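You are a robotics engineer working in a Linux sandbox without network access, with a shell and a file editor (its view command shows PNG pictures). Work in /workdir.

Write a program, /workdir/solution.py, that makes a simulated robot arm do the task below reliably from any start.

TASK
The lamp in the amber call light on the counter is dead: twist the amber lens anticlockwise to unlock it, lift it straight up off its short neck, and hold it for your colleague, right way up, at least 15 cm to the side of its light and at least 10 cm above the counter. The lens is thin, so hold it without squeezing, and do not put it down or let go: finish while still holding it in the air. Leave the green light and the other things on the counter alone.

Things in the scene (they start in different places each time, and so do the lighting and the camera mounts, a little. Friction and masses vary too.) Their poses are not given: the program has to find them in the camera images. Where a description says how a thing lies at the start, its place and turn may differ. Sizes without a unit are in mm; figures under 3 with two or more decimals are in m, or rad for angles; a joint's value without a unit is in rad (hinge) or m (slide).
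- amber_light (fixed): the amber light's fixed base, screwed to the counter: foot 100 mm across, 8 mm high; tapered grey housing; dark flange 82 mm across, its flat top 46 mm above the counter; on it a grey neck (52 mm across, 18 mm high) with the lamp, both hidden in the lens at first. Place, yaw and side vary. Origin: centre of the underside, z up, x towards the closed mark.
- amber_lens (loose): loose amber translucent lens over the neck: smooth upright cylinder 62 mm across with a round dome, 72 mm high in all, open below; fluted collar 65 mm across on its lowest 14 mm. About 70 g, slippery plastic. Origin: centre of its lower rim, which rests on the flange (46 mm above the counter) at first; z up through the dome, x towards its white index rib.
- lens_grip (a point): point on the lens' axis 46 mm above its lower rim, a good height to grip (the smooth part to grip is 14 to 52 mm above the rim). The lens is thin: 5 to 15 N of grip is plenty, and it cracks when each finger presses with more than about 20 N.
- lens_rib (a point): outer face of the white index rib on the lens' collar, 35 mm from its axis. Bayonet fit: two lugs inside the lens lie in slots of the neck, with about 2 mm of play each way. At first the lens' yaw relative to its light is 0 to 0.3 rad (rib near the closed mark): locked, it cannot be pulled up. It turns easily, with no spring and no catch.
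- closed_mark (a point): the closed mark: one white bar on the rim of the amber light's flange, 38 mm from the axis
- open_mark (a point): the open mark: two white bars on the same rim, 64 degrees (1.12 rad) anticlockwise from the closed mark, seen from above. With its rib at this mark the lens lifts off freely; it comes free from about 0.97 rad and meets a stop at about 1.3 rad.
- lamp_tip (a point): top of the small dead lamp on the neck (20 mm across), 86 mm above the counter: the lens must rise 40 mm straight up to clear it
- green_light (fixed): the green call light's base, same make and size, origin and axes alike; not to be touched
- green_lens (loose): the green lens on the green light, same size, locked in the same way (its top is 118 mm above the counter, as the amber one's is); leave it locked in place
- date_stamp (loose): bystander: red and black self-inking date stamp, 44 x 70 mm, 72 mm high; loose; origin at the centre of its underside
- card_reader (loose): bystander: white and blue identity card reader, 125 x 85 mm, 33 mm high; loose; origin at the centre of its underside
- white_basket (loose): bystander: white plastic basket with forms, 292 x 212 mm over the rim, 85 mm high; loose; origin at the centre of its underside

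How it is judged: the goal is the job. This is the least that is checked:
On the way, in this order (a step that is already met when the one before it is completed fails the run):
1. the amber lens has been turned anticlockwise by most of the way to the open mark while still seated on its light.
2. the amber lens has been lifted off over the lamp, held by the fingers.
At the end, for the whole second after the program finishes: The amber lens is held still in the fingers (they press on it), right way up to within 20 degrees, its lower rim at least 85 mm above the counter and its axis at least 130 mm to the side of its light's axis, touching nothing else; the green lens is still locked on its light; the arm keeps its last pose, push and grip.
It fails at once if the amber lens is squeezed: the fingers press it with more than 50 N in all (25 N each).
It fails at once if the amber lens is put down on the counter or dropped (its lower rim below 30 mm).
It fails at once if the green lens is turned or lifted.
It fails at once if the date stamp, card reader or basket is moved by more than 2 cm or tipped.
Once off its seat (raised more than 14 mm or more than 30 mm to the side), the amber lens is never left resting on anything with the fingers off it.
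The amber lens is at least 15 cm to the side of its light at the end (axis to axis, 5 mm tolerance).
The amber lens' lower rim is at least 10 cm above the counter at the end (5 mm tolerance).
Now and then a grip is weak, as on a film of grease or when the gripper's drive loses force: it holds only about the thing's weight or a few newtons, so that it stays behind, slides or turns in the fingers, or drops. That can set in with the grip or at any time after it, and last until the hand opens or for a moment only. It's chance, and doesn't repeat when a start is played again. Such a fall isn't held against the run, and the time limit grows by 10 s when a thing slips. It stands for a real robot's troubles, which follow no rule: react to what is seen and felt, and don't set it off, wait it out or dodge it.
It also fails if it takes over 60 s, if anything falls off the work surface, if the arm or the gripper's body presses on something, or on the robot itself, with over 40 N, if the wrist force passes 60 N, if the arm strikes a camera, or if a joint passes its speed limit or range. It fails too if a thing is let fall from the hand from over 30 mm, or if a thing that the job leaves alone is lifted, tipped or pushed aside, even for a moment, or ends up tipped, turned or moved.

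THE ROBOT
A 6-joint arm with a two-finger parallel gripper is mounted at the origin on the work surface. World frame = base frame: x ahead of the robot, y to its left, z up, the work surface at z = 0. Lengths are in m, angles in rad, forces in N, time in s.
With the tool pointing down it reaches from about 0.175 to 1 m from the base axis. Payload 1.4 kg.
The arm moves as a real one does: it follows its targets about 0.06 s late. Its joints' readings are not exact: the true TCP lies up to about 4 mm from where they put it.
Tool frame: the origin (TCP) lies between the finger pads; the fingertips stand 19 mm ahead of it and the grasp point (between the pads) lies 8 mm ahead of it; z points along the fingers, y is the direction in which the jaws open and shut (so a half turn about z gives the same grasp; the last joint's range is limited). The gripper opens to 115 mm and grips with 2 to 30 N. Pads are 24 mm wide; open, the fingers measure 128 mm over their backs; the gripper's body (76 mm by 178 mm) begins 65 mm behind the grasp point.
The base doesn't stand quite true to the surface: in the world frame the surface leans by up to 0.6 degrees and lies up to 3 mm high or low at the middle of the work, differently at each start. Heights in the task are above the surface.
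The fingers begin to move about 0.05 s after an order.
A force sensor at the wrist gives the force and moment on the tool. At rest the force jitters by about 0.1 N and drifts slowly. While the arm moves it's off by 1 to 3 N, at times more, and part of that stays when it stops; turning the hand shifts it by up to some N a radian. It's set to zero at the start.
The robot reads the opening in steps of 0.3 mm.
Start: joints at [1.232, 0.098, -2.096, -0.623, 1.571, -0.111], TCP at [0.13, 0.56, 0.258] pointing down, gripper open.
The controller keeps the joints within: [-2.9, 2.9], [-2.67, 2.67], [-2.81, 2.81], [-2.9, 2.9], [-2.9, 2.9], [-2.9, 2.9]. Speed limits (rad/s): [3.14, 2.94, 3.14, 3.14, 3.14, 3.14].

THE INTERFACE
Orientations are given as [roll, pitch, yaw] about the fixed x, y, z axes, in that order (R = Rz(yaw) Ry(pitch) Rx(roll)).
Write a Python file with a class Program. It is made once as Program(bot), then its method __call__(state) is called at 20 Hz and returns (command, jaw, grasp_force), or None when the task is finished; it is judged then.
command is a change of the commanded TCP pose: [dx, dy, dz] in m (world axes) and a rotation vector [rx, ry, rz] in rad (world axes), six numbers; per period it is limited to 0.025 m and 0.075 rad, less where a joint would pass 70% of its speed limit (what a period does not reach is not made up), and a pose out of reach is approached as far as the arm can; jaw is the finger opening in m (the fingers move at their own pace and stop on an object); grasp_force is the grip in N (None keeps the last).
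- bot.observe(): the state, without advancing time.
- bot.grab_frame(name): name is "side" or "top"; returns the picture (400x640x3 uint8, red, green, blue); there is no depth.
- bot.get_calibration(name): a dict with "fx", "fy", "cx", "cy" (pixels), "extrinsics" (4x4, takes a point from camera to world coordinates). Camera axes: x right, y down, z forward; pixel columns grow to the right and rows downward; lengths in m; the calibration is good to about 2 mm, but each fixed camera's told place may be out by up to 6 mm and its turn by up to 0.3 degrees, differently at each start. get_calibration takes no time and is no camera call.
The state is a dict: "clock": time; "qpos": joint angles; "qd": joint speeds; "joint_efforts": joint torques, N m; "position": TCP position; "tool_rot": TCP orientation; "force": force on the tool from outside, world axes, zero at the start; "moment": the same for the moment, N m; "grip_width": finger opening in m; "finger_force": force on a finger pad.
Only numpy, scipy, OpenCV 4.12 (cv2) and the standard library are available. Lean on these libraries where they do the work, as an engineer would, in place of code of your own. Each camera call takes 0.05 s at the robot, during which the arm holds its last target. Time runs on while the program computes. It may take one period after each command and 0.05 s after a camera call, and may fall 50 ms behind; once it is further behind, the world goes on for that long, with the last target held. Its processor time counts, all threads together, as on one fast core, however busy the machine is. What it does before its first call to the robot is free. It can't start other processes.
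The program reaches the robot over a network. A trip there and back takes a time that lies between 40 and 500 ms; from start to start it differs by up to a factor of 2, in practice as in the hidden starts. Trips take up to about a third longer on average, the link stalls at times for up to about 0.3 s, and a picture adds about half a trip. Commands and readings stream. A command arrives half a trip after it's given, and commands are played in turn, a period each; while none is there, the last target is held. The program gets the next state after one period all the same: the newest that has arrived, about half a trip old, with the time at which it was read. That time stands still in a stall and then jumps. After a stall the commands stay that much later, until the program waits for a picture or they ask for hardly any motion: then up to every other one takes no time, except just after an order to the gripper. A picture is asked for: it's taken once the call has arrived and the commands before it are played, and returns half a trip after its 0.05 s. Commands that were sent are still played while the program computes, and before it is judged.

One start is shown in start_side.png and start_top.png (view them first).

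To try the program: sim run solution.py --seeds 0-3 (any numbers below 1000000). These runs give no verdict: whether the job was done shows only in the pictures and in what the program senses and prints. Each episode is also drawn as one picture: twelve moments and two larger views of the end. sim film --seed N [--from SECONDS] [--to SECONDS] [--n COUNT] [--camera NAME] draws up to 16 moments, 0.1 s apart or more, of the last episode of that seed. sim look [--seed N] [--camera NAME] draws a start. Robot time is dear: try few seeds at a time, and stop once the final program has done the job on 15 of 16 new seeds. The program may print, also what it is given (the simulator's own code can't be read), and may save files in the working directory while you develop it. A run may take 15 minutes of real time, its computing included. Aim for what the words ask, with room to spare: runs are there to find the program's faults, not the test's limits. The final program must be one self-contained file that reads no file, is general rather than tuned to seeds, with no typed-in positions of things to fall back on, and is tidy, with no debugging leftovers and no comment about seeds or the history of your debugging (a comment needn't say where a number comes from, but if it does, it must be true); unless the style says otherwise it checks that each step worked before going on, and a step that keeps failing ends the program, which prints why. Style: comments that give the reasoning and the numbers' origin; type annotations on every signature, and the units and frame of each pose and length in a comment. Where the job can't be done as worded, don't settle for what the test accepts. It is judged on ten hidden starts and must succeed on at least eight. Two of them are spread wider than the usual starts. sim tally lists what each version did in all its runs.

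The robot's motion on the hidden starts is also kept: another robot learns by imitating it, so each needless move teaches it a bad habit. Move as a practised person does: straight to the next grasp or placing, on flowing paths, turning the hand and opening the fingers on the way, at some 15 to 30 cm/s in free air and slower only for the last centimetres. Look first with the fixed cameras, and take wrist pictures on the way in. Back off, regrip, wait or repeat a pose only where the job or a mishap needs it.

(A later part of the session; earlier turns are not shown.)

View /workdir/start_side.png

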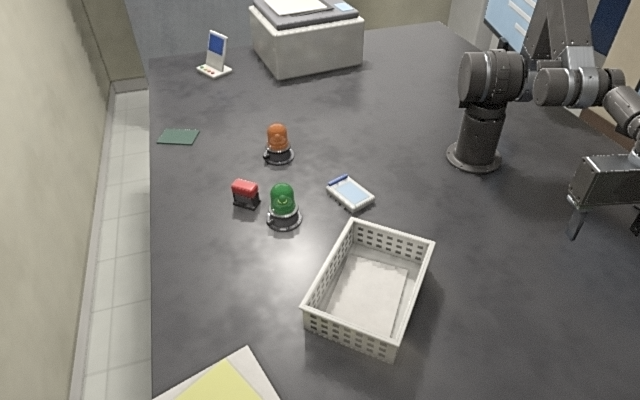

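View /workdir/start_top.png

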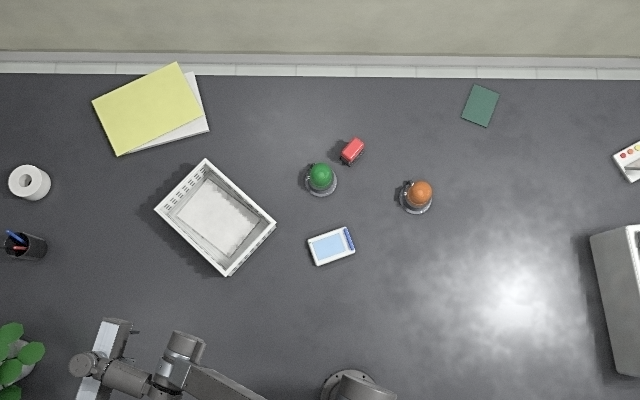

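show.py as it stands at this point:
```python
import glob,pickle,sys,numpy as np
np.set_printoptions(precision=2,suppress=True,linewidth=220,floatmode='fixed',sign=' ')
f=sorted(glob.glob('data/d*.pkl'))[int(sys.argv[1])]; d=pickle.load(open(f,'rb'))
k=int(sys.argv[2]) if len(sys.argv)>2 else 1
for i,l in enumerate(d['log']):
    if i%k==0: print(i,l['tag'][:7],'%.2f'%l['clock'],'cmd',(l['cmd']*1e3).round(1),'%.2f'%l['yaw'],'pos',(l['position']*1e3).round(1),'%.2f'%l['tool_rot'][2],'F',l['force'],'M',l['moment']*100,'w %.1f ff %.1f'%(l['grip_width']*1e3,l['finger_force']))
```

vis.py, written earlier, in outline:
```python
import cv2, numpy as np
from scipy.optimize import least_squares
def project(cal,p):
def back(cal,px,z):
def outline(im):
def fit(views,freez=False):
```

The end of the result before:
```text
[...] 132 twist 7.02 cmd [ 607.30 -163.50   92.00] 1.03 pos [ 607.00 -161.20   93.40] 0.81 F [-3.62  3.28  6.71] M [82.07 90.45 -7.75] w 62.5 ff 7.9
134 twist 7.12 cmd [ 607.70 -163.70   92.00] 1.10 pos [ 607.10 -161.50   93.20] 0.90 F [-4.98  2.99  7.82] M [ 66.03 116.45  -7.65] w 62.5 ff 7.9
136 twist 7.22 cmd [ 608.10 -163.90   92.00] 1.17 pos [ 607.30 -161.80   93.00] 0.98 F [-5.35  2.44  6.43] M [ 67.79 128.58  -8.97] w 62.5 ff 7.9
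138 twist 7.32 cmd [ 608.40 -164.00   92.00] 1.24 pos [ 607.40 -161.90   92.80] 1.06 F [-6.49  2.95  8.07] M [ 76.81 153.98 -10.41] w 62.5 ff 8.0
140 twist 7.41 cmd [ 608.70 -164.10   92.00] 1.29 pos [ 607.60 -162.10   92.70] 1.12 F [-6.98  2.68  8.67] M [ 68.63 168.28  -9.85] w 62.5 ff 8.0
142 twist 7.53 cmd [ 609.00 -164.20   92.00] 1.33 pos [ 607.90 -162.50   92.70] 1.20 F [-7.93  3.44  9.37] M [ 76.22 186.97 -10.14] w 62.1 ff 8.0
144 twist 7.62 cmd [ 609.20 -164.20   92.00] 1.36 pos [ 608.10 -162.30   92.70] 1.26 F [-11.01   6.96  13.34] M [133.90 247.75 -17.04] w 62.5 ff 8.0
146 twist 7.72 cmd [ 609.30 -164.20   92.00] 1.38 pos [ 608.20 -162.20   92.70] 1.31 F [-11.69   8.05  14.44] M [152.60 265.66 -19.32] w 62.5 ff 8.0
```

```bash
cd /workdir; python3 show.py -1 2 | grep -v " go "; python3 show.py -3 2 | grep -v " go "
```

View /workdir/pics/film_7_2.png

```text
64 touch 3.73 cmd [ 583.80  108.60   92.00] 0.27 pos [ 583.20  107.20  106.50] 0.26 F [ 0.31 -0.66 -0.13] M [-3.42 -2.89 -1.19] w 92.0 ff 0.0
66 touch 3.82 cmd [ 583.80  108.60   92.00] 0.27 pos [ 584.10  108.00  100.40] 0.27 F [ 1.24 -0.58  0.07] M [-3.12 -4.10 -1.57] w 92.0 ff 0.0
68 touch 3.92 cmd [ 583.80  108.60   92.00] 0.27 pos [ 583.70  108.60   93.60] 0.27 F [ 0.46 -0.38 -0.57] M [-3.10 -1.78 -0.90] w 92.0 ff 0.0
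70 touch 4.03 cmd [ 583.80  108.60   92.00] 0.27 pos [ 583.50  108.90   92.10] 0.27 F [ 0.50 -0.35  0.08] M [-2.34 -2.72 -1.01] w 86.8 ff 0.0
72 touch 4.12 cmd [ 583.80  108.60   92.00] 0.27 pos [ 583.90  109.20   92.80] 0.27 F [ 0.65 -0.66 -0.02] M [-3.09 -2.90 -0.36] w 72.2 ff 0.0
74 touch 4.22 cmd [ 583.80  108.60   92.00] 0.27 pos [ 584.10  109.40   93.10] 0.27 F [ 0.73 -0.42 -0.79] M [-0.84 -2.51 -0.69] w 63.2 ff 4.0
76 centre 4.33 cmd [ 583.90  109.00   92.00] 0.27 pos [ 584.00  109.40   93.10] 0.27 F [ 0.65 -0.46 -0.87] M [-2.91 -2.79 -0.27] w 63.2 ff 4.0
78 centre 4.42 cmd [ 584.00  109.40   92.00] 0.27 pos [ 584.10  109.40   93.10] 0.27 F [ 0.71 -0.40 -0.86] M [-2.72 -3.97 -0.93] w 63.2 ff 4.0
80 centre 4.53 cmd [ 584.00  109.40   92.00] 0.27 pos [ 584.00  109.40   93.10] 0.27 F [ 0.67 -0.45 -0.99] M [-2.30 -4.15 -0.70] w 63.2 ff 4.0
82 centre 4.61 cmd [ 584.00  109.40   92.00] 0.27 pos [ 584.20  109.60   93.20] 0.27 F [ 0.65 -0.48 -0.89] M [-3.86 -2.87 -0.70] w 63.2 ff 4.0
84 centre 4.72 cmd [ 584.00  109.40   92.00] 0.27 pos [ 584.50  110.00   93.50] 0.27 F [ 0.00 -1.60 -1.12] M [-25.07   9.82  -2.65] w 62.8 ff 8.0
86 centre 4.83 cmd [ 584.00  109.40   92.00] 0.27 pos [ 584.50  110.00   93.50] 0.27 F [ 0.19 -1.45 -0.66] M [-23.37   6.08  -0.11] w 62.8 ff 8.0
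88 centre 4.93 cmd [ 584.00  109.40   92.00] 0.27 pos [ 584.40  110.00   93.30] 0.27 F [ 0.37 -1.19 -0.66] M [-19.93   3.48  -1.07] w 62.8 ff 8.0
90 centre 5.02 cmd [ 584.00  109.40   92.00] 0.27 pos [ 584.40  110.00   93.10] 0.27 F [-0.11 -1.56  0.14] M [-21.63   9.34  -0.45] w 62.8 ff 8.0
92 twist 5.13 cmd [ 584.00  109.40   92.00] 0.27 pos [ 584.40  110.00   93.10] 0.27 F [-0.48 -1.81  0.72] M [-26.80  18.12  -0.39] w 62.8 ff 8.0
94 twist 5.23 cmd [ 584.00  109.40   92.00] 0.28 pos [ 584.40  110.00   93.10] 0.27 F [-0.63 -1.86  1.17] M [-26.66  21.03  -0.54] w 62.8 ff 8.0
96 twist 5.33 cmd [ 584.00  109.40   92.00] 0.31 pos [ 584.40  110.00   93.10] 0.27 F [-0.77 -1.90  1.53] M [-26.60  23.57  -1.08] w 62.8 ff 8.0
98 twist 5.42 cmd [ 584.00  109.40   92.00] 0.34 pos [ 584.50  110.00   93.10] 0.27 F [-0.39 -2.20  1.18] M [-31.40  14.35  -3.23] w 62.8 ff 8.0
100 twist 5.52 cmd [ 584.00  109.40   92.00] 0.39 pos [ 584.50  110.00   93.00] 0.28 F [-0.66 -2.78  2.00] M [-38.03  18.16  -4.17] w 62.8 ff 8.0
102 twist 5.60 cmd [ 584.00  109.40   92.00] 0.45 pos [ 584.50  110.00   93.00] 0.30 F [-0.61 -2.64  2.02] M [-39.10  18.51  -3.93] w 62.8 ff 8.0
104 twist 5.72 cmd [ 584.00  109.40   92.00] 0.52 pos [ 584.50  110.00   93.00] 0.35 F [ 0.42 -2.86  1.84] M [-39.31   8.56  -4.39] w 62.8 ff 8.0
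106 twist 5.82 cmd [ 584.00  109.40   92.00] 0.59 pos [ 584.50  110.00   93.00] 0.40 F [ 0.75 -2.30  0.63] M [-34.71  -4.94  -2.82] w 62.8 ff 8.0
108 twist 5.93 cmd [ 584.00  109.40   92.00] 0.67 pos [ 584.60  110.00   93.10] 0.47 F [ 1.00 -1.38  1.23] M [-27.04  -5.94  -2.36] w 62.8 ff 8.0
110 twist 6.02 cmd [ 584.00  109.40   92.00] 0.75 pos [ 584.60  110.10   93.00] 0.52 F [-0.04 -1.52  1.53] M [-31.72   4.42  -3.69] w 62.8 ff 8.0
112 twist 6.13 cmd [ 584.00  109.40   92.00] 0.83 pos [ 584.60  110.00   93.00] 0.61 F [-0.46 -2.81  1.80] M [-50.52   5.26  -3.91] w 62.8 ff 8.0
114 twist 6.21 cmd [ 584.00  109.40   92.00] 0.91 pos [ 584.60  110.00   93.00] 0.67 F [-0.25 -2.27  1.94] M [-39.44   0.65  -2.56] w 62.8 ff 8.0
116 twist 6.33 cmd [ 584.00  109.40   92.00] 0.99 pos [ 584.60  110.20   93.10] 0.77 F [-0.73 -1.82  2.44] M [-31.48   7.44  -3.74] w 62.8 ff 8.0
118 twist 6.42 cmd [ 584.00  109.40   92.00] 1.07 pos [ 584.60  110.20   93.10] 0.84 F [-1.02 -2.07  2.19] M [-39.70   8.67  -4.42] w 62.8 ff 8.0
120 twist 6.51 cmd [ 584.00  109.40   92.00] 1.13 pos [ 584.70  110.20   93.10] 0.91 F [-0.81 -1.43  1.75] M [-25.38  -0.68  -2.07] w 62.8 ff 8.0
122 twist 6.62 cmd [ 584.00  109.40   92.00] 1.19 pos [ 584.70  110.30   93.10] 1.00 F [-0.17 -0.63  1.75] M [-14.99  -2.83  -2.66] w 62.8 ff 8.0
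124 twist 6.72 cmd [ 584.00  109.40   92.00] 1.24 pos [ 584.70  110.30   93.20] 1.07 F [ 0.02 -2.01  2.42] M [-39.69   0.34  -4.16] w 62.8 ff 8.0
126 twist 6.83 cmd [ 584.00  109.40   92.00] 1.28 pos [ 584.80  110.20   93.20] 1.15 F [-0.09 -2.17  2.33] M [-39.97  -1.81  -3.20] w 62.8 ff 8.0
128 twist 6.93 cmd [ 584.00  109.40   92.00] 1.30 pos [ 584.80  110.30   93.20] 1.20 F [-0.05 -1.12  2.20] M [-25.42  -4.95  -2.06] w 62.8 ff 8.0
130 twist 7.03 cmd [ 584.00  109.40   92.00] 1.32 pos [ 584.80  110.30   93.20] 1.24 F [-0.46 -1.44  2.23] M [-25.69   0.03  -3.77] w 62.8 ff 8.0
132 twist 7.12 cmd [ 584.00  109.40   92.00] 1.32 pos [ 584.90  110.20   93.30] 1.28 F [ 1.36 -2.22  1.54] M [-46.21 -37.48  -7.49] w 62.8 ff 8.0
134 twist 7.22 cmd [ 584.00  109.40   92.00] 1.32 pos [ 585.00  110.20   93.30] 1.30 F [ 2.12 -2.81  0.27] M [-57.79 -47.94 -32.55] w 63.2 ff 8.0
136 twist 7.33 cmd [ 584.00  109.40   92.00] 1.32 pos [ 585.00  110.10   93.30] 1.31 F [ 2.23 -2.79  0.58] M [-53.72 -50.68 -49.40] w 63.2 ff 8.0
138 twist 7.42 cmd [ 584.00  109.40   92.00] 1.32 pos [ 585.00  110.10   93.30] 1.32 F [ 2.24 -2.65  0.87] M [-53.21 -52.23 -52.32] w 63.2 ff 8.0
140 twist 7.53 cmd [ 584.00  109.40   92.00] 1.32 pos [ 585.00  110.10   93.30] 1.32 F [ 2.30 -2.69  1.42] M [-53.62 -50.52 -51.04] w 63.2 ff 8.0
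142 twist 7.62 cmd [ 584.00  109.40   92.00] 1.32 pos [ 585.00  110.10   93.30] 1.32 F [ 2.45 -2.61  1.64] M [-52.17 -54.70 -51.29] w 63.2 ff 8.0
144 twist 7.73 cmd [ 584.00  109.40   92.00] 1.32 pos [ 585.00  110.10   93.30] 1.32 F [ 3.10 -2.53  1.89] M [-51.21 -66.68 -52.53] w 63.2 ff 8.0
146 lift 8.11 cmd [ 584.00  109.40   94.40] 1.32 pos [ 584.90  110.00   93.20] 1.32 F [ 4.54 -2.82  3.74] M [-55.74 -95.44 -46.64] w 63.2 ff 8.0
148 lift 8.23 cmd [ 584.00  109.40   97.90] 1.32 pos [ 584.90  110.00   93.20] 1.32 F [ 4.57 -2.73  3.85] M [-55.47 -96.37 -46.51] w 63.2 ff 8.0
150 lift 8.31 cmd [ 584.00  109.40  101.40] 1.32 pos [ 584.90  110.00   93.20] 1.32 F [ 4.93 -2.91  2.73] M [ -56.50 -104.33  -44.51] w 63.2 ff 8.0
152 lift 8.42 cmd [ 584.00  109.40  104.90] 1.32 pos [ 584.10  109.80   94.50] 1.32 F [ 7.25 -2.44 -2.77] M [ -55.55 -150.46  -18.84] w 63.2 ff 8.0
154 lift 8.53 cmd [ 584.00  109.40  108.30] 1.32 pos [ 583.50  109.80   97.90] 1.32 F [ 6.06 -2.60 -3.30] M [ -62.98 -125.71  -17.83] w 63.2 ff 8.0
156 lift 8.62 cmd [ 584.00  109.40  111.90] 1.32 pos [ 583.30  109.80  101.50] 1.32 F [ 5.73 -3.12 -3.36] M [ -60.96 -117.23  -16.94] w 63.2 ff 8.0
158 lift 8.71 cmd [ 584.00  109.40  118.80] 1.32 pos [ 583.20  109.80  104.30] 1.32 F [ 6.41 -3.05 -3.00] M [ -62.00 -131.39  -16.38] w 63.2 ff 8.0
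160 lift 8.83 cmd [ 584.00  109.40  131.70] 1.32 pos [ 582.90  109.80  108.40] 1.32 F [ 4.30 -2.13 -1.96] M [-49.32 -91.21  -9.70] w 63.2 ff 8.0
162 lift 8.92 cmd [ 584.00  109.40  150.50] 1.32 pos [ 581.90  110.20  110.20] 1.32 F [ 1.38 -0.07 -1.52] M [ -3.32 -32.12   2.06] w 63.2 ff 8.0
164 lift 9.03 cmd [ 576.70  112.40  173.30] 1.32 pos [ 581.10  110.00  116.50] 1.32 F [-0.26 -0.14 -1.37] M [ 0.01  0.83 -0.62] w 63.2 ff 8.0
166 lift 9.12 cmd [ 553.80  121.90  184.70] 1.32 pos [ 581.50  110.00  130.40] 1.32 F [ 0.14 -0.05 -1.00] M [ 0.46 -0.32 -0.66] w 63.2 ff 8.0
168 lift 9.21 cmd [ 528.10  132.50  186.00] 1.32 pos [ 581.90  110.00  146.90] 1.32 F [-0.26 -0.77 -2.01] M [-1.44 -3.59 -0.71] w 63.2 ff 8.0
170 lift 9.33 cmd [ 502.40  143.20  186.00] 1.32 pos [ 575.20  114.00  177.10] 1.32 F [ 2.12 -0.73 -0.39] M [ -5.09 -13.66  -0.39] w 63.2 ff 8.0
172 lift 9.43 cmd [ 476.70  153.80  186.00] 1.32 pos [ 555.70  123.20  190.80] 1.32 F [ 0.96  0.30  2.04] M [-1.16 -6.36 -0.51] w 63.2 ff 8.0
174 lift 9.51 cmd [ 452.30  163.90  186.00] 1.32 pos [ 531.00  132.30  190.60] 1.32 F [-0.65  0.19 -0.58] M [-0.41  1.51  0.26] w 63.2 ff 8.0
176 lift 9.62 cmd [ 433.20  171.90  186.00] 1.32 pos [ 498.40  144.70  186.70] 1.32 F [ 1.03  0.01 -0.68] M [ 0.17  0.06 -0.05] w 63.2 ff 8.0
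178 lift 9.72 cmd [ 419.50  177.50  186.00] 1.32 pos [ 472.90  155.30  186.10] 1.32 F [-0.14  0.05 -1.45] M [-0.87 -2.06  0.22] w 63.2 ff 8.0
180 lift 9.83 cmd [ 411.30  180.90  186.00] 1.32 pos [ 447.00  166.00  186.50] 1.32 F [-0.37  0.50 -0.63] M [ 0.77  3.12  0.19] w 63.2 ff 8.0
182 lift 9.93 cmd [ 408.50  182.10  186.00] 1.32 pos [ 428.50  173.70  186.80] 1.32 F [-0.97  0.57 -1.21] M [ 1.11  4.46 -0.06] w 63.2 ff 8.0
184 hold 10.03 cmd [ 408.50  182.10  186.00] 1.32 pos [ 416.50  179.10  187.30] 1.32 F [-0.24  1.01 -1.30] M [ 1.60  2.95  0.12] w 63.2 ff 8.0
186 hold 10.11 cmd [ 408.50  182.10  186.00] 1.32 pos [ 411.20  181.60  187.40] 1.32 F [-0.29  0.20 -0.74] M [ 3.20  4.47 -0.70] w 63.2 ff 8.0
188 hold 10.22 cmd [ 408.50  182.10  186.00] 1.32 pos [ 408.60  182.90  187.10] 1.32 F [-0.16  0.19 -0.97] M [-0.04  1.13  0.14] w 63.2 ff 8.0
190 hold 10.32 cmd [ 408.50  182.10  186.00] 1.32 pos [ 408.70  182.90  186.90] 1.32 F [ 0.13 -0.15 -0.81] M [-0.76 -0.97  0.19] w 63.2 ff 8.0
192 hold 10.43 cmd [ 408.50  182.10  186.00] 1.32 pos [ 408.80  182.90  186.60] 1.32 F [ 0.19 -0.01 -0.77] M [-0.54 -1.12  0.62] w 63.2 ff 8.0
194 hold 10.53 cmd [ 408.50  182.10  186.00] 1.32 pos [ 408.80  182.90  186.60] 1.32 F [ 0.07  0.00 -0.78] M [-0.44 -0.43  0.71] w 63.2 ff 8.0
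196 hold 10.62 cmd [ 408.50  182.10  186.00] 1.32 pos [ 408.80  182.90  186.60] 1.32 F [ 0.05  0.03 -0.74] M [ 0.01 -0.34  0.18] w 63.2 ff 8.0
62 touch 3.55 cmd [ 624.70  195.20   92.00] 0.30 pos [ 625.20  194.50  103.70] 0.30 F [ 0.08 -0.09  0.26] M [-0.69 -1.74 -0.46] w 92.0 ff 0.0
64 touch 3.63 cmd [ 624.70  195.20   92.00] 0.30 pos [ 625.40  195.10   97.70] 0.30 F [-0.14 -0.36  0.00] M [-0.45 -2.28  0.11] w 92.0 ff 0.0
66 touch 3.75 cmd [ 624.70  195.20   92.00] 0.30 pos [ 624.70  195.50   92.30] 0.30 F [-0.40 -0.13 -0.20] M [-0.16 -0.47 -0.35] w 91.3 ff 0.0
68 touch 3.85 cmd [ 624.70  195.20   92.00] 0.30 pos [ 624.80  195.70   92.40] 0.30 F [-0.38 -0.14  0.25] M [-1.89 -0.31 -0.65] w 79.8 ff 0.0
70 touch 3.95 cmd [ 624.70  195.20   92.00] 0.30 pos [ 624.90  195.90   92.80] 0.30 F [-0.16  0.04  0.32] M [ 1.34 -0.94 -0.54] w 64.5 ff 0.0
72 touch 4.04 cmd [ 624.70  195.20   92.00] 0.30 pos [ 624.90  195.90   92.90] 0.30 F [-0.18 -0.22 -0.47] M [-0.93 -2.59 -1.03] w 63.2 ff 4.1
74 centre 4.15 cmd [ 624.90  196.00   92.00] 0.30 pos [ 624.90  195.90   92.90] 0.30 F [-0.25 -0.18 -0.43] M [-0.54 -1.25 -0.88] w 63.2 ff 4.1
76 centre 4.25 cmd [ 624.90  196.00   92.00] 0.30 pos [ 624.90  196.00   93.00] 0.30 F [-0.23 -0.22 -0.48] M [-0.96 -1.55 -0.56] w 63.2 ff 4.1
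78 centre 4.35 cmd [ 624.90  196.00   92.00] 0.30 pos [ 625.10  196.30   93.20] 0.30 F [-0.17 -1.43 -0.78] M [-25.60  -1.77   0.65] w 63.2 ff 7.9
80 centre 4.45 cmd [ 624.90  196.00   92.00] 0.30 pos [ 625.40  196.40   93.40] 0.30 F [-0.10 -2.25 -0.71] M [-42.39  -0.19   1.49] w 63.2 ff 7.9
82 centre 4.54 cmd [ 624.90  196.00   92.00] 0.30 pos [ 625.40  196.40   93.40] 0.30 F [-0.09 -2.41 -0.76] M [-43.40  -0.09   1.41] w 63.2 ff 7.9
84 centre 4.64 cmd [ 624.90  196.00   92.00] 0.30 pos [ 625.40  196.40   93.40] 0.30 F [-0.10 -2.31 -0.63] M [-44.23   1.32   1.18] w 63.2 ff 7.9
86 centre 4.73 cmd [ 624.90  196.00   92.00] 0.30 pos [ 625.40  196.40   93.40] 0.30 F [ 0.05 -2.54 -0.49] M [-49.50  -3.13   1.63] w 63.2 ff 7.9
88 centre 4.73 cmd [ 624.90  196.00   92.00] 0.30 pos [ 625.40  196.40   93.40] 0.30 F [ 0.05 -2.54 -0.49] M [-49.50  -3.13   1.63] w 63.2 ff 7.9
90 twist 4.95 cmd [ 624.90  196.00   92.00] 0.31 pos [ 625.40  196.40   93.40] 0.30 F [ 0.14 -2.94  0.09] M [-60.72  -5.23   3.17] w 63.2 ff 7.9
92 twist 5.05 cmd [ 624.90  196.00   92.00] 0.33 pos [ 625.50  196.40   93.30] 0.30 F [ 0.20 -3.14  0.34] M [-64.58  -5.37   3.70] w 63.2 ff 7.9
94 twist 5.15 cmd [ 624.90  196.00   92.00] 0.36 pos [ 625.50  196.50   93.20] 0.30 F [-0.20 -3.56  0.55] M [-68.88   0.20   1.92] w 63.2 ff 7.9
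96 twist 5.24 cmd [ 624.90  196.00   92.00] 0.40 pos [ 625.40  196.50   93.10] 0.31 F [-0.42 -3.32  0.38] M [-65.83   2.47   0.01] w 63.2 ff 7.9
98 twist 5.35 cmd [ 624.90  196.00   92.00] 0.46 pos [ 625.30  196.70   93.00] 0.34 F [-0.45 -2.69  0.13] M [-53.13   0.48  -0.03] w 63.2 ff 7.9
100 twist 5.42 cmd [ 624.90  196.00   92.00] 0.52 pos [ 625.20  196.90   93.00] 0.37 F [-0.41 -1.66  0.03] M [-37.29  -0.56   1.00] w 63.2 ff 7.9
102 twist 5.55 cmd [ 624.90  196.00   92.00] 0.59 pos [ 625.10  197.40   93.00] 0.42 F [-0.92 -1.06  0.23] M [-18.60   6.60  -1.15] w 63.2 ff 7.9
104 twist 5.65 cmd [ 624.90  196.00   92.00] 0.67 pos [ 625.00  197.70   93.00] 0.48 F [-0.29 -0.08 -0.38] M [-1.84 -0.80 -0.81] w 63.2 ff 7.9
106 twist 5.73 cmd [ 624.90  196.00   92.00] 0.75 pos [ 625.00  197.70   93.00] 0.53 F [-0.01 -0.64  0.21] M [-3.14  0.46 -1.18] w 63.2 ff 7.9
108 twist 5.83 cmd [ 624.90  196.00   92.00] 0.83 pos [ 625.00  197.70   93.00] 0.60 F [-0.28 -0.33  0.43] M [-4.80  1.42 -1.44] w 63.2 ff 7.9
110 twist 5.94 cmd [ 624.90  196.00   92.00] 0.91 pos [ 625.00  197.70   93.00] 0.69 F [-0.54 -0.64  0.73] M [-7.73  1.91 -1.43] w 63.2 ff 7.9
112 twist 6.05 cmd [ 624.90  196.00   92.00] 0.99 pos [ 625.00  197.80   93.00] 0.78 F [-1.28 -0.15  1.96] M [-5.69  9.27 -1.83] w 63.2 ff 7.9
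114 twist 6.15 cmd [ 624.90  196.00   92.00] 1.07 pos [ 624.80  198.40   93.00] 0.86 F [-6.16  1.87  6.17] M [ 21.00 107.86 -11.82] w 63.2 ff 7.7
116 twist 6.25 cmd [ 624.90  196.00   92.00] 1.14 pos [ 624.30  199.10   92.80] 0.94 F [-8.20  2.86  6.28] M [ 59.42 150.95 -19.01] w 63.2 ff 7.7
118 twist 6.35 cmd [ 624.90  196.00   92.00] 1.20 pos [ 623.80  199.80   92.50] 1.02 F [-10.05   5.41   5.47] M [ 88.82 189.95 -22.17] w 63.2 ff 7.7
120 twist 6.45 cmd [ 624.90  196.00   92.00] 1.25 pos [ 623.30  200.40   92.20] 1.09 F [-10.75   6.41   6.65] M [121.29 215.39 -25.07] w 63.2 ff 7.8
122 twist 6.54 cmd [ 624.90  196.00   92.00] 1.30 pos [ 623.00  201.40   92.20] 1.16 F [-12.11   9.78   7.24] M [182.87 250.08 -29.95] w 62.8 ff 8.1
124 twist 6.65 cmd [ 624.90  196.00   92.00] 1.33 pos [ 622.80  202.00   92.20] 1.22 F [-13.05  10.42   7.14] M [193.36 256.21 -34.50] w 63.5 ff 8.4
126 twist 6.75 cmd [ 624.90  196.00   92.00] 1.35 pos [ 622.70  202.30   92.20] 1.27 F [-12.80  10.70   8.04] M [189.66 265.60 -36.68] w 64.2 ff 8.6
128 twist 6.85 cmd [ 624.90  196.00   92.00] 1.35 pos [ 622.70  202.30   92.10] 1.31 F [-13.38  10.20   8.82] M [183.44 274.13 -38.51] w 65.2 ff 8.6
130 twist 6.93 cmd [ 624.90  196.00   92.00] 1.35 pos [ 622.60  202.20   92.10] 1.34 F [-13.80   9.69   9.29] M [173.92 279.86 -36.75] w 65.9 ff 8.6
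132 twist 7.05 cmd [ 624.90  196.00   92.00] 1.35 pos [ 622.60  202.20   92.10] 1.35 F [-14.16   9.40   9.56] M [166.70 286.70 -36.46] w 66.3 ff 8.6
134 twist 7.14 cmd [ 624.90  196.00   92.00] 1.35 pos [ 622.60  202.20   92.10] 1.36 F [-14.02   9.35   9.61] M [167.43 286.81 -37.22] w 66.3 ff 8.6
136 twist 7.24 cmd [ 624.90  196.00   92.00] 1.35 pos [ 622.60  202.20   92.10] 1.36 F [-14.16   9.28   9.47] M [166.81 285.28 -36.68] w 66.3 ff 8.6
138 twist 7.33 cmd [ 624.90  196.00   92.00] 1.35 pos [ 622.60  202.20   92.10] 1.36 F [-14.22   9.09   9.62] M [163.16 286.38 -37.18] w 66.3 ff 8.5
140 twist 7.45 cmd [ 624.90  196.00   92.00] 1.35 pos [ 622.70  202.20   92.10] 1.36 F [-14.26   9.10   9.58] M [162.60 285.65 -37.01] w 66.3 ff 8.5
142 lift 7.53 cmd [ 624.90  196.00   92.70] 1.35 pos [ 622.60  202.20   92.10] 1.36 F [-14.18   9.06   9.67] M [162.66 286.38 -36.92] w 66.3 ff 8.5
144 lift 7.87 cmd [ 624.90  196.00   96.20] 1.35 pos [ 622.60  202.20   92.10] 1.36 F [-14.29   9.19   9.62] M [162.79 286.44 -36.01] w 66.3 ff 8.5
146 lift 7.98 cmd [ 624.90  196.00   99.60] 1.35 pos [ 622.50  202.20   92.10] 1.36 F [-14.18   9.20   8.97] M [161.82 283.70 -35.73] w 65.9 ff 8.5
148 lift 8.07 cmd [ 624.90  196.00  103.10] 1.35 pos [ 621.10  201.50   92.40] 1.36 F [-15.04   6.51   3.09] M [111.32 274.14 -26.04] w 63.2 ff 8.1
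150 lift 8.18 cmd [ 624.90  196.00  106.60] 1.35 pos [ 620.90  200.50   95.50] 1.36 F [-7.58  3.35 -2.21] M [ 73.61 146.88  -8.78] w 63.2 ff 8.5
152 lift 8.28 cmd [ 624.90  196.00  110.10] 1.35 pos [ 620.90  200.30   98.70] 1.36 F [-7.10  3.36 -2.24] M [ 69.56 137.13  -8.43] w 63.2 ff 8.5
154 lift 8.38 cmd [ 624.90  196.00  114.60] 1.35 pos [ 620.90  200.20  101.90] 1.36 F [-6.66  3.17 -2.24] M [ 65.99 131.53  -7.05] w 63.2 ff 8.5
156 lift 8.48 cmd [ 624.90  196.00  124.50] 1.35 pos [ 621.00  200.10  105.80] 1.36 F [-6.20  2.65 -2.07] M [ 61.38 133.62  -6.94] w 63.2 ff 8.5
158 lift 8.57 cmd [ 624.90  196.00  140.40] 1.35 pos [ 621.00  200.00  108.90] 1.36 F [-5.45  2.29 -2.35] M [ 54.75 113.66  -6.11] w 63.2 ff 8.5
160 lift 8.68 cmd [ 623.40  196.00  162.00] 1.35 pos [ 622.90  198.80  117.10] 1.36 F [ 0.27  0.17 -1.14] M [ 1.44 -2.27  0.04] w 63.2 ff 8.3
162 lift 8.78 cmd [ 605.50  196.00  181.00] 1.35 pos [ 623.90  197.90  130.10] 1.35 F [ 0.04 -0.52 -1.38] M [-0.47 -0.91 -0.31] w 63.2 ff 8.3
164 lift 8.88 cmd [ 578.20  196.00  186.00] 1.35 pos [ 624.10  197.60  150.20] 1.35 F [ 0.38 -0.45 -1.38] M [-0.45 -2.23  1.37] w 63.2 ff 8.3
166 lift 8.98 cmd [ 550.40  196.00  186.00] 1.35 pos [ 618.30  197.20  176.60] 1.35 F [ 1.46 -0.38  0.42] M [ -1.22 -13.39   0.42] w 63.2 ff 8.3
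168 lift 9.08 cmd [ 522.60  196.00  186.00] 1.35 pos [ 595.30  197.40  191.80] 1.35 F [ 0.89 -0.47  0.63] M [ 0.94 -4.73 -0.43] w 63.2 ff 8.3
170 lift 9.18 cmd [ 494.90  196.00  186.00] 1.35 pos [ 563.60  196.80  191.20] 1.35 F [ 0.56  0.13 -1.23] M [ 0.46  2.21  1.43] w 63.2 ff 8.3
172 lift 9.28 cmd [ 471.20  196.00  186.00] 1.35 pos [ 533.80  196.50  188.00] 1.35 F [ 0.13 -0.48 -0.91] M [ 0.39  0.65 -0.16] w 63.2 ff 8.3
174 lift 9.37 cmd [ 453.40  196.00  186.00] 1.35 pos [ 510.80  196.60  187.50] 1.35 F [ 0.26  0.20 -0.51] M [-0.12 -0.45 -0.04] w 63.2 ff 8.3
176 lift 9.48 cmd [ 441.50  196.00  186.00] 1.35 pos [ 480.10  196.60  187.70] 1.35 F [-0.41  0.11 -1.02] M [-0.65  3.79  0.04] w 63.2 ff 8.3
178 lift 9.57 cmd [ 435.60  196.00  186.00] 1.35 pos [ 460.90  196.60  188.10] 1.35 F [ 0.03 -0.67 -0.97] M [ 0.86  5.22 -0.63] w 63.2 ff 8.3
180 hold 9.62 cmd [ 434.90  196.00  186.00] 1.35 pos [ 454.00  196.70  188.30] 1.35 F [-0.64 -0.34 -0.87] M [ 0.06  3.79 -0.04] w 63.2 ff 8.3
182 hold 9.78 cmd [ 434.90  196.00  186.00] 1.35 pos [ 437.90  196.80  188.40] 1.35 F [-1.00 -0.23 -0.64] M [ 0.42  6.50  0.02] w 63.2 ff 8.3
184 hold 9.88 cmd [ 434.90  196.00  186.00] 1.35 pos [ 437.50  196.90  188.30] 1.35 F [ 0.07 -0.10 -0.73] M [ 0.39 -0.51  0.33] w 63.2 ff 8.3
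186 hold 9.98 cmd [ 434.90  196.00  186.00] 1.35 pos [ 436.30  196.90  187.30] 1.35 F [-0.12 -0.10 -0.61] M [ 0.38  1.38  0.23] w 63.2 ff 8.3
188 hold 10.07 cmd [ 434.90  196.00  186.00] 1.35 pos [ 435.80  196.70  186.80] 1.35 F [ 0.06 -0.13 -0.63] M [-0.49 -0.24 -0.17] w 63.2 ff 8.3
190 hold 10.18 cmd [ 434.90  196.00  186.00] 1.35 pos [ 435.60  196.60  186.70] 1.35 F [ 0.05 -0.23 -0.60] M [ 0.10 -0.20 -0.56] w 63.2 ff 8.3
192 hold 10.28 cmd [ 434.90  196.00  186.00] 1.35 pos [ 435.40  196.60  186.50] 1.35 F [ 0.15 -0.05 -0.62] M [ 1.11 -0.42  0.00] w 63.2 ff 8.3
194 hold 10.37 cmd [ 434.90  196.00  186.00] 1.35 pos [ 435.20  196.60  186.40] 1.35 F [ 0.09 -0.09 -0.62] M [ 0.41 -0.19  0.06] w 63.2 ff 8.3
```

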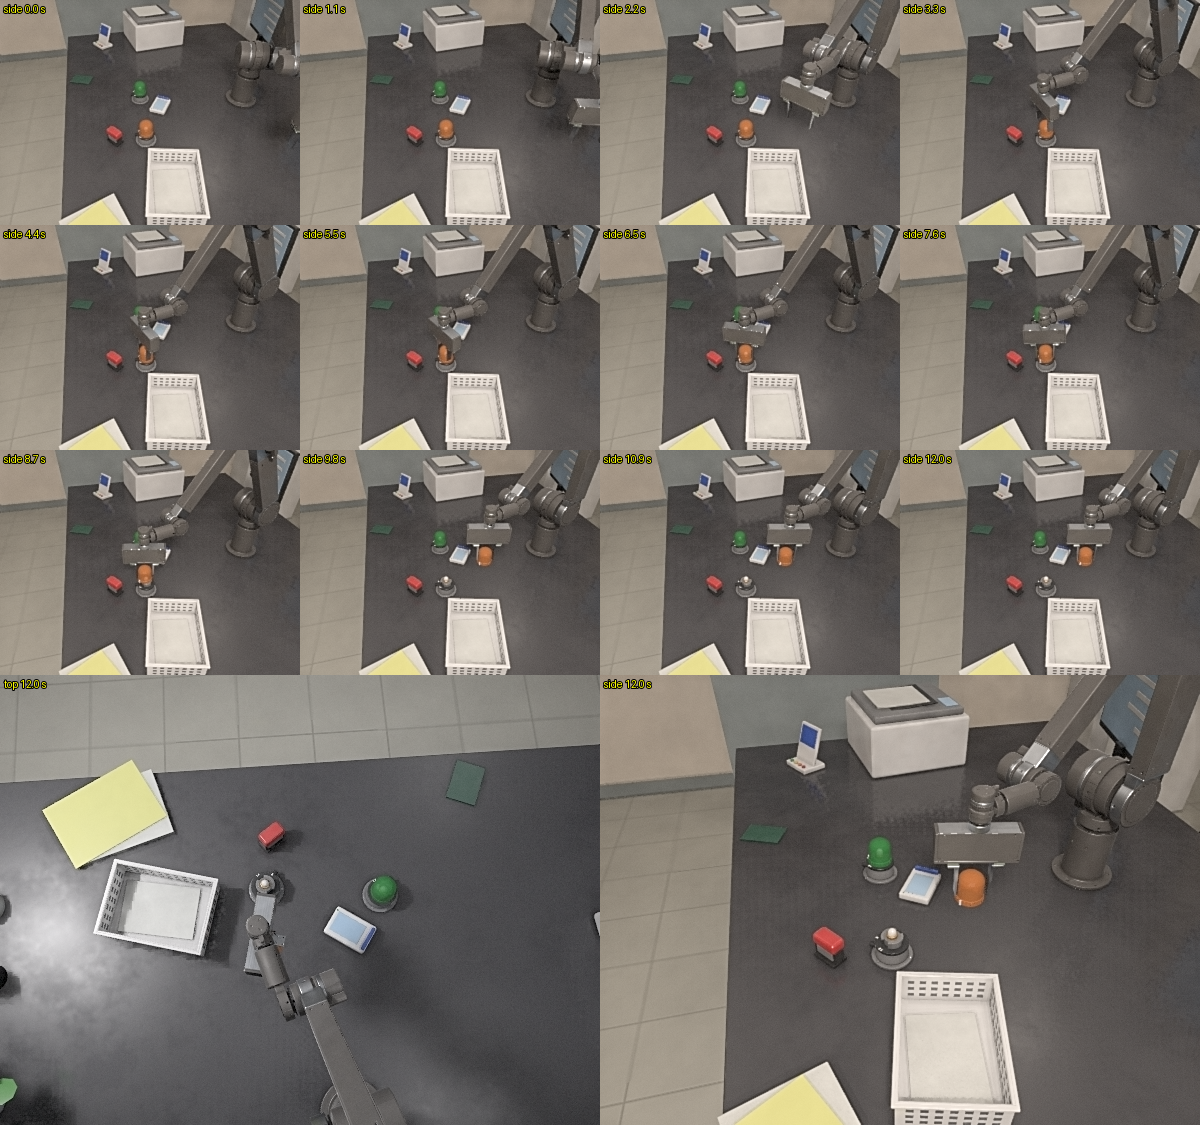

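```bash
cd /workdir; python3 - <<'E'
from vis import *
import glob,pickle
np.set_printoptions(precision=1,suppress=True,linewidth=200)
t=[]
for f in sorted(glob.glob('data/d*.pkl'))[-3:]:
    d=pickle.load(open(f,'rb')); v=[(outline(d[n]),d[n+'_cal']) for n in('top','side')]
    print([fit(vv)[0]*1e3 for vv in (v[:1],v[1:],v)],fit(v,True)[0]*1e3)
    for n,i,im in d['pics'][2:]:
        x,y=outline(im).mean(0).astype(int); t.append(cv2.resize(im[y-45:y+35,x-40:x+40,::-1],None,fx=6,fy=6,interpolation=cv2.INTER_CUBIC))
cv2.imwrite('m0.png',np.hstack(t))
E
```

View /workdir/m0.png

```text
[array([625. , 192.6]), array([624.9, 198.6]), array([624.7, 195.2])] [624.8 193.4  41.1]
[array([ 598.8, -149.8]), array([ 602.1, -161.6]), array([ 601. , -152.9])] [ 600.7 -150.3   51.8]
[array([588.5, 108.6]), array([580.1, 107.4]), array([583.8, 108.6])] [583.8 110.1  50. ]
```

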